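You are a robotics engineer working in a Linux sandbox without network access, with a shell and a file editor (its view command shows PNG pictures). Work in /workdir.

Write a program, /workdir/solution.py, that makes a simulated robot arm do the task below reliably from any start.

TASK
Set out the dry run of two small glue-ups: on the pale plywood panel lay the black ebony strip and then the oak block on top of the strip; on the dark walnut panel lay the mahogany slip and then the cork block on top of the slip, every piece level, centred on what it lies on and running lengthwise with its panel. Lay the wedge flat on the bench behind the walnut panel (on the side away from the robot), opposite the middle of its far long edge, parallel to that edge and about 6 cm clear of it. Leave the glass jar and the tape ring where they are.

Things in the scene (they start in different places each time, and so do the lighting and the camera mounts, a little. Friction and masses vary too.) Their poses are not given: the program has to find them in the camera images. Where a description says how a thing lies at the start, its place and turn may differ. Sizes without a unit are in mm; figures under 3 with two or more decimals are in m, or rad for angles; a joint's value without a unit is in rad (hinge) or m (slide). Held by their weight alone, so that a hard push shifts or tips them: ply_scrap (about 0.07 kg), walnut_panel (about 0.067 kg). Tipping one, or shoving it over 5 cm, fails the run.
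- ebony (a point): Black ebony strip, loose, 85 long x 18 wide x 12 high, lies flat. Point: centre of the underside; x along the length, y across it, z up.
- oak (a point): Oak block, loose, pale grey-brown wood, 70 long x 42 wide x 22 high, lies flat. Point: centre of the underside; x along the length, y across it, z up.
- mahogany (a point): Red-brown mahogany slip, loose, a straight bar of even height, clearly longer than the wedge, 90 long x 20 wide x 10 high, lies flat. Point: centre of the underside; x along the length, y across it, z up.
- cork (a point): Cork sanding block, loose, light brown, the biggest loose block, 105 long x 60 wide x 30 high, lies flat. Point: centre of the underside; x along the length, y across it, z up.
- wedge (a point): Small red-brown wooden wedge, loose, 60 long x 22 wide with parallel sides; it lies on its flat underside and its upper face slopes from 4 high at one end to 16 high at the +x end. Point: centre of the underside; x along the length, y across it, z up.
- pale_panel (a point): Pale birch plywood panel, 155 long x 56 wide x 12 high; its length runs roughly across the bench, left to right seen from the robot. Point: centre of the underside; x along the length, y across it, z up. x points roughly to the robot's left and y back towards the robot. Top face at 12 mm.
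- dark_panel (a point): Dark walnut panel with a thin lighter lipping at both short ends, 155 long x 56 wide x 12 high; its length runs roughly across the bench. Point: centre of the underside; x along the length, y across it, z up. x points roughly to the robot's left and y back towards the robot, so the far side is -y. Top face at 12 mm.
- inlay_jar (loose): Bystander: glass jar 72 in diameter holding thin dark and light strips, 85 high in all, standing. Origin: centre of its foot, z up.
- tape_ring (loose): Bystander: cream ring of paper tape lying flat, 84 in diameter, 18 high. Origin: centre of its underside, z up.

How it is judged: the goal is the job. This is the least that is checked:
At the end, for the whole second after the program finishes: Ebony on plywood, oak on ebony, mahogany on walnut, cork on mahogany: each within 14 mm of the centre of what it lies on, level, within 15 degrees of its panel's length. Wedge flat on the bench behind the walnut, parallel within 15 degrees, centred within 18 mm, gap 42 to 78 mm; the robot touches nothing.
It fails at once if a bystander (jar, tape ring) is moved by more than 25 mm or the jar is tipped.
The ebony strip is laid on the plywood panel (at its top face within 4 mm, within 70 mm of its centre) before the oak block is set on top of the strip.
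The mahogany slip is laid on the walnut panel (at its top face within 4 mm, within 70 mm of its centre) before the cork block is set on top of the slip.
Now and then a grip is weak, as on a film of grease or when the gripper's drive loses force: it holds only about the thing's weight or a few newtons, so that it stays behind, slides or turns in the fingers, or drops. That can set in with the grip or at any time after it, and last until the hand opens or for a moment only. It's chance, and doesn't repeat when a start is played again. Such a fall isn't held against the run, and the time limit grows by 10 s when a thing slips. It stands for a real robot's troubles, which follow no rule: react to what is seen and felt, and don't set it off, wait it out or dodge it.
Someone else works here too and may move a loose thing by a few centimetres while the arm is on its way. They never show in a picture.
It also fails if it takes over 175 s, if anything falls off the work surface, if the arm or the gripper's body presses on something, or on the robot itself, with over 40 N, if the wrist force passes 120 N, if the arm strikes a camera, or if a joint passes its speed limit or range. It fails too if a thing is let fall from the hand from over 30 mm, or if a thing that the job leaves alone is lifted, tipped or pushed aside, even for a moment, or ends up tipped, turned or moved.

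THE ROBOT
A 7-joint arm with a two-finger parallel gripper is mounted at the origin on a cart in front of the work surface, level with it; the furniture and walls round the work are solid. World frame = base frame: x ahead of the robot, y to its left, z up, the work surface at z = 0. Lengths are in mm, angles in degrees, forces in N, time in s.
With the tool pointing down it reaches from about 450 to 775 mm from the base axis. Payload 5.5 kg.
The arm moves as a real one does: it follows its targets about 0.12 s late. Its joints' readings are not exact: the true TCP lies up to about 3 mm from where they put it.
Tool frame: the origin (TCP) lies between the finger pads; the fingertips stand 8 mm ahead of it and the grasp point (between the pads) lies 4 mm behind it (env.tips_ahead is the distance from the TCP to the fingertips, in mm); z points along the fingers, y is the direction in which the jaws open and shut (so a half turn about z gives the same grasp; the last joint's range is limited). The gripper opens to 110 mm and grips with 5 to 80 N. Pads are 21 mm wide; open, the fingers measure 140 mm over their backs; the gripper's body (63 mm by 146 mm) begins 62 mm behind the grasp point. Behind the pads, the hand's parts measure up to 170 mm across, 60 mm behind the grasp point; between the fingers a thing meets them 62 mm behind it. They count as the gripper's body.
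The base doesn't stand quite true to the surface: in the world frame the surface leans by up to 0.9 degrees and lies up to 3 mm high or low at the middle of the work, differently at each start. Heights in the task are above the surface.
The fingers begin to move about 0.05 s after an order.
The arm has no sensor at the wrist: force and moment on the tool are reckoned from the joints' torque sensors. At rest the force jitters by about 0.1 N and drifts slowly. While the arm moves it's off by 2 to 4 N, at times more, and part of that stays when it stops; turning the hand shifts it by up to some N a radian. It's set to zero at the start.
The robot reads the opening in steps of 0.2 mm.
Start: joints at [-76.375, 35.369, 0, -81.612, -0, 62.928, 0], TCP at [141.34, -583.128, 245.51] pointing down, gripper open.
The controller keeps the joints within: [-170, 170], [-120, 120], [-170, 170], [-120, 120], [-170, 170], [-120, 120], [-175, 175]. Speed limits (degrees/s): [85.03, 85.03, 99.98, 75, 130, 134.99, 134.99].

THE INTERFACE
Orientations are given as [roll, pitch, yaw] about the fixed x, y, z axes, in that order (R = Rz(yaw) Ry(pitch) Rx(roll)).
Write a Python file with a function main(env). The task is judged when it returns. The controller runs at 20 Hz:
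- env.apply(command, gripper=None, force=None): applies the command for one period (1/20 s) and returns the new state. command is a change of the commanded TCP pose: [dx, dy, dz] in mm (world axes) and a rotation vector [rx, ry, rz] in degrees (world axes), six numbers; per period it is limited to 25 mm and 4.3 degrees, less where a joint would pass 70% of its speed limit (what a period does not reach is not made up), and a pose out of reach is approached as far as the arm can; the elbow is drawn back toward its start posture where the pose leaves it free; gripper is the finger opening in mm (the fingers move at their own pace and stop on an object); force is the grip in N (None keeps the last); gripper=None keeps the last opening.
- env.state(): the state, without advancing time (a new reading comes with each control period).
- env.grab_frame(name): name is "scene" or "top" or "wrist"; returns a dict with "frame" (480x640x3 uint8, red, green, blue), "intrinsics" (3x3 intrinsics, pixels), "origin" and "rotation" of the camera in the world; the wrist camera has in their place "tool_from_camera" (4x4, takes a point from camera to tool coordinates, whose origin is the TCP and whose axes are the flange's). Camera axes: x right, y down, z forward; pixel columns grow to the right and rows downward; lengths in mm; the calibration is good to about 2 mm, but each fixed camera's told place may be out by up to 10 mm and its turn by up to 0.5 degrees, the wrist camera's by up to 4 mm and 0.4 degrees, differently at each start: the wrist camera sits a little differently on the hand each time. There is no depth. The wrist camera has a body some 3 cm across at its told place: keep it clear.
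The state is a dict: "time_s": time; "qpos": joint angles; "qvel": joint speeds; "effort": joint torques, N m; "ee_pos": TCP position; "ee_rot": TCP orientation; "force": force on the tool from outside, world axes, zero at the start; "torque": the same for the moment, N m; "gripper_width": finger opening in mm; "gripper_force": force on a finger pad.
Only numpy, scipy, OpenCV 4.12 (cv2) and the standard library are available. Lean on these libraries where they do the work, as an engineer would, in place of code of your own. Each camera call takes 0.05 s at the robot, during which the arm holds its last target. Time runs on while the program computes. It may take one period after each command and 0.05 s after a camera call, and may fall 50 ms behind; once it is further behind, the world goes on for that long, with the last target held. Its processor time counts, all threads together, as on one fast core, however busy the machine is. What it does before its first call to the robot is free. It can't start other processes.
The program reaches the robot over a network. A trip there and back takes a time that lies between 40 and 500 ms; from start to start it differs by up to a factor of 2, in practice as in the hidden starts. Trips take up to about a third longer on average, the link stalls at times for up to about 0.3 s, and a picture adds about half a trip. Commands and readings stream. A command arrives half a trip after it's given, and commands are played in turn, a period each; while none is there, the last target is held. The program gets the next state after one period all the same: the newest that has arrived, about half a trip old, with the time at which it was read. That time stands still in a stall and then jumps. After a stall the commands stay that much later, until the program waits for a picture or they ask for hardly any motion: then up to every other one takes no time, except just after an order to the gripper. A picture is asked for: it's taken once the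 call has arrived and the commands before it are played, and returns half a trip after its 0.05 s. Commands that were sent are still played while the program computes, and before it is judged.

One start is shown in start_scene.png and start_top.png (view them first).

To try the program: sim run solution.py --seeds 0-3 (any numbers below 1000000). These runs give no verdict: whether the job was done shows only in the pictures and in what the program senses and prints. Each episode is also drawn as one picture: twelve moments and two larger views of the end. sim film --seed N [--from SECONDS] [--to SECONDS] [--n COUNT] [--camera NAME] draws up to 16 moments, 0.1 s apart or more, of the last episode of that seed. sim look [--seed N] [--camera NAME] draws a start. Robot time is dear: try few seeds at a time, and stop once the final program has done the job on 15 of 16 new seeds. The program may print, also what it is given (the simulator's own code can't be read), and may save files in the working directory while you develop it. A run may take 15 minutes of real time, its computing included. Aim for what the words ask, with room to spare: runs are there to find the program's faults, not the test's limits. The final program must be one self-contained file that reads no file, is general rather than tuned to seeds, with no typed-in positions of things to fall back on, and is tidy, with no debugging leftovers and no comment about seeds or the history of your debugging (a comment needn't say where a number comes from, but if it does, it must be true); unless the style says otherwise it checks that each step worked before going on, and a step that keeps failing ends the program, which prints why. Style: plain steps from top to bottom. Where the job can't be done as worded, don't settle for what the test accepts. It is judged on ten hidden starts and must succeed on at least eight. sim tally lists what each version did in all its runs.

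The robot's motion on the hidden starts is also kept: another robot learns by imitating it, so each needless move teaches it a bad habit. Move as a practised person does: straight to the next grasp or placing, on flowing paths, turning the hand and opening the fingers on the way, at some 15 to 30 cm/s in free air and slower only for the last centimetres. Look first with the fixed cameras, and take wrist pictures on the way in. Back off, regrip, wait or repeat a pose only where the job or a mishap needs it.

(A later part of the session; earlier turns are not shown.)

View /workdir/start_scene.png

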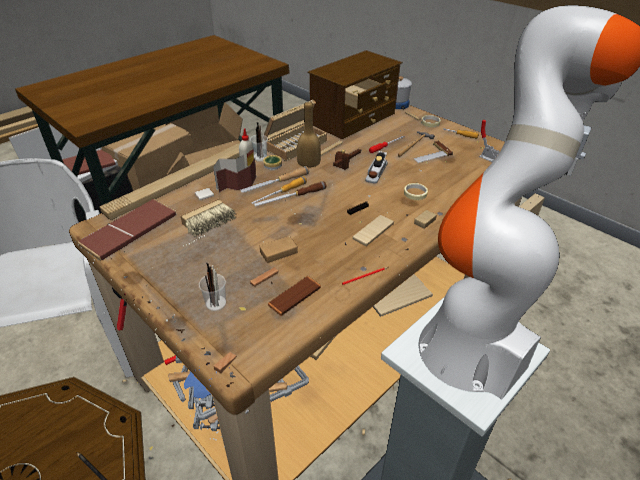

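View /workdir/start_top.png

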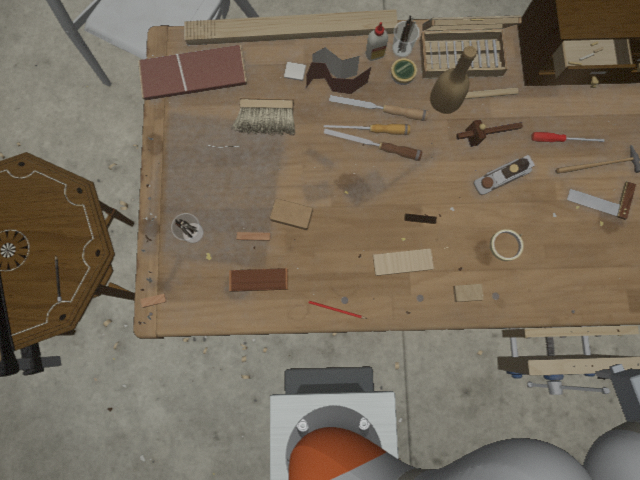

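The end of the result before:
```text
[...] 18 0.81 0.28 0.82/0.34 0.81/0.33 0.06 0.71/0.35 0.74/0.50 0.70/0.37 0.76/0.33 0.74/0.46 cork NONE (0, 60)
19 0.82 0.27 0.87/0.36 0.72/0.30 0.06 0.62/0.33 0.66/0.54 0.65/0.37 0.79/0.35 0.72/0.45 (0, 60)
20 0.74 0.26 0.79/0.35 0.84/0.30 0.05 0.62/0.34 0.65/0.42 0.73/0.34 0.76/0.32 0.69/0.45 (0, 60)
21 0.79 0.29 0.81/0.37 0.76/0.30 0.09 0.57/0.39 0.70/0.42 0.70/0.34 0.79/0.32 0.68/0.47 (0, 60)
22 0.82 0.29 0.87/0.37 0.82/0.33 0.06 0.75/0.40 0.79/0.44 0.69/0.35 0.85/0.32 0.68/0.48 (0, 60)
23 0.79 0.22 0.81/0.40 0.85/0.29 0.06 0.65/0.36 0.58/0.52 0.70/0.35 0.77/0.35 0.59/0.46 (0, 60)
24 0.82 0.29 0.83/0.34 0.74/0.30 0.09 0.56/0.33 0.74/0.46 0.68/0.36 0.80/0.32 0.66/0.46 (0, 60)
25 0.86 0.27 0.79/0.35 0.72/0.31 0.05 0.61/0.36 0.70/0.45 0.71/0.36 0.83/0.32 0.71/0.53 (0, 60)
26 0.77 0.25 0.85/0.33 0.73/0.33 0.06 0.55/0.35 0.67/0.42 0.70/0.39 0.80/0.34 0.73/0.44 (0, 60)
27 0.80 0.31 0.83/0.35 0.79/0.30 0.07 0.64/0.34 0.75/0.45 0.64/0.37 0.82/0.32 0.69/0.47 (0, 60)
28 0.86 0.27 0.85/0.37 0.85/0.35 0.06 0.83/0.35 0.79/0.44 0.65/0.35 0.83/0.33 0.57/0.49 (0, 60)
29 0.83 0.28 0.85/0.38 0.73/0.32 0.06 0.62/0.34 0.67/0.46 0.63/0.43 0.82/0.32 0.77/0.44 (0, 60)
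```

View /workdir/m1.png

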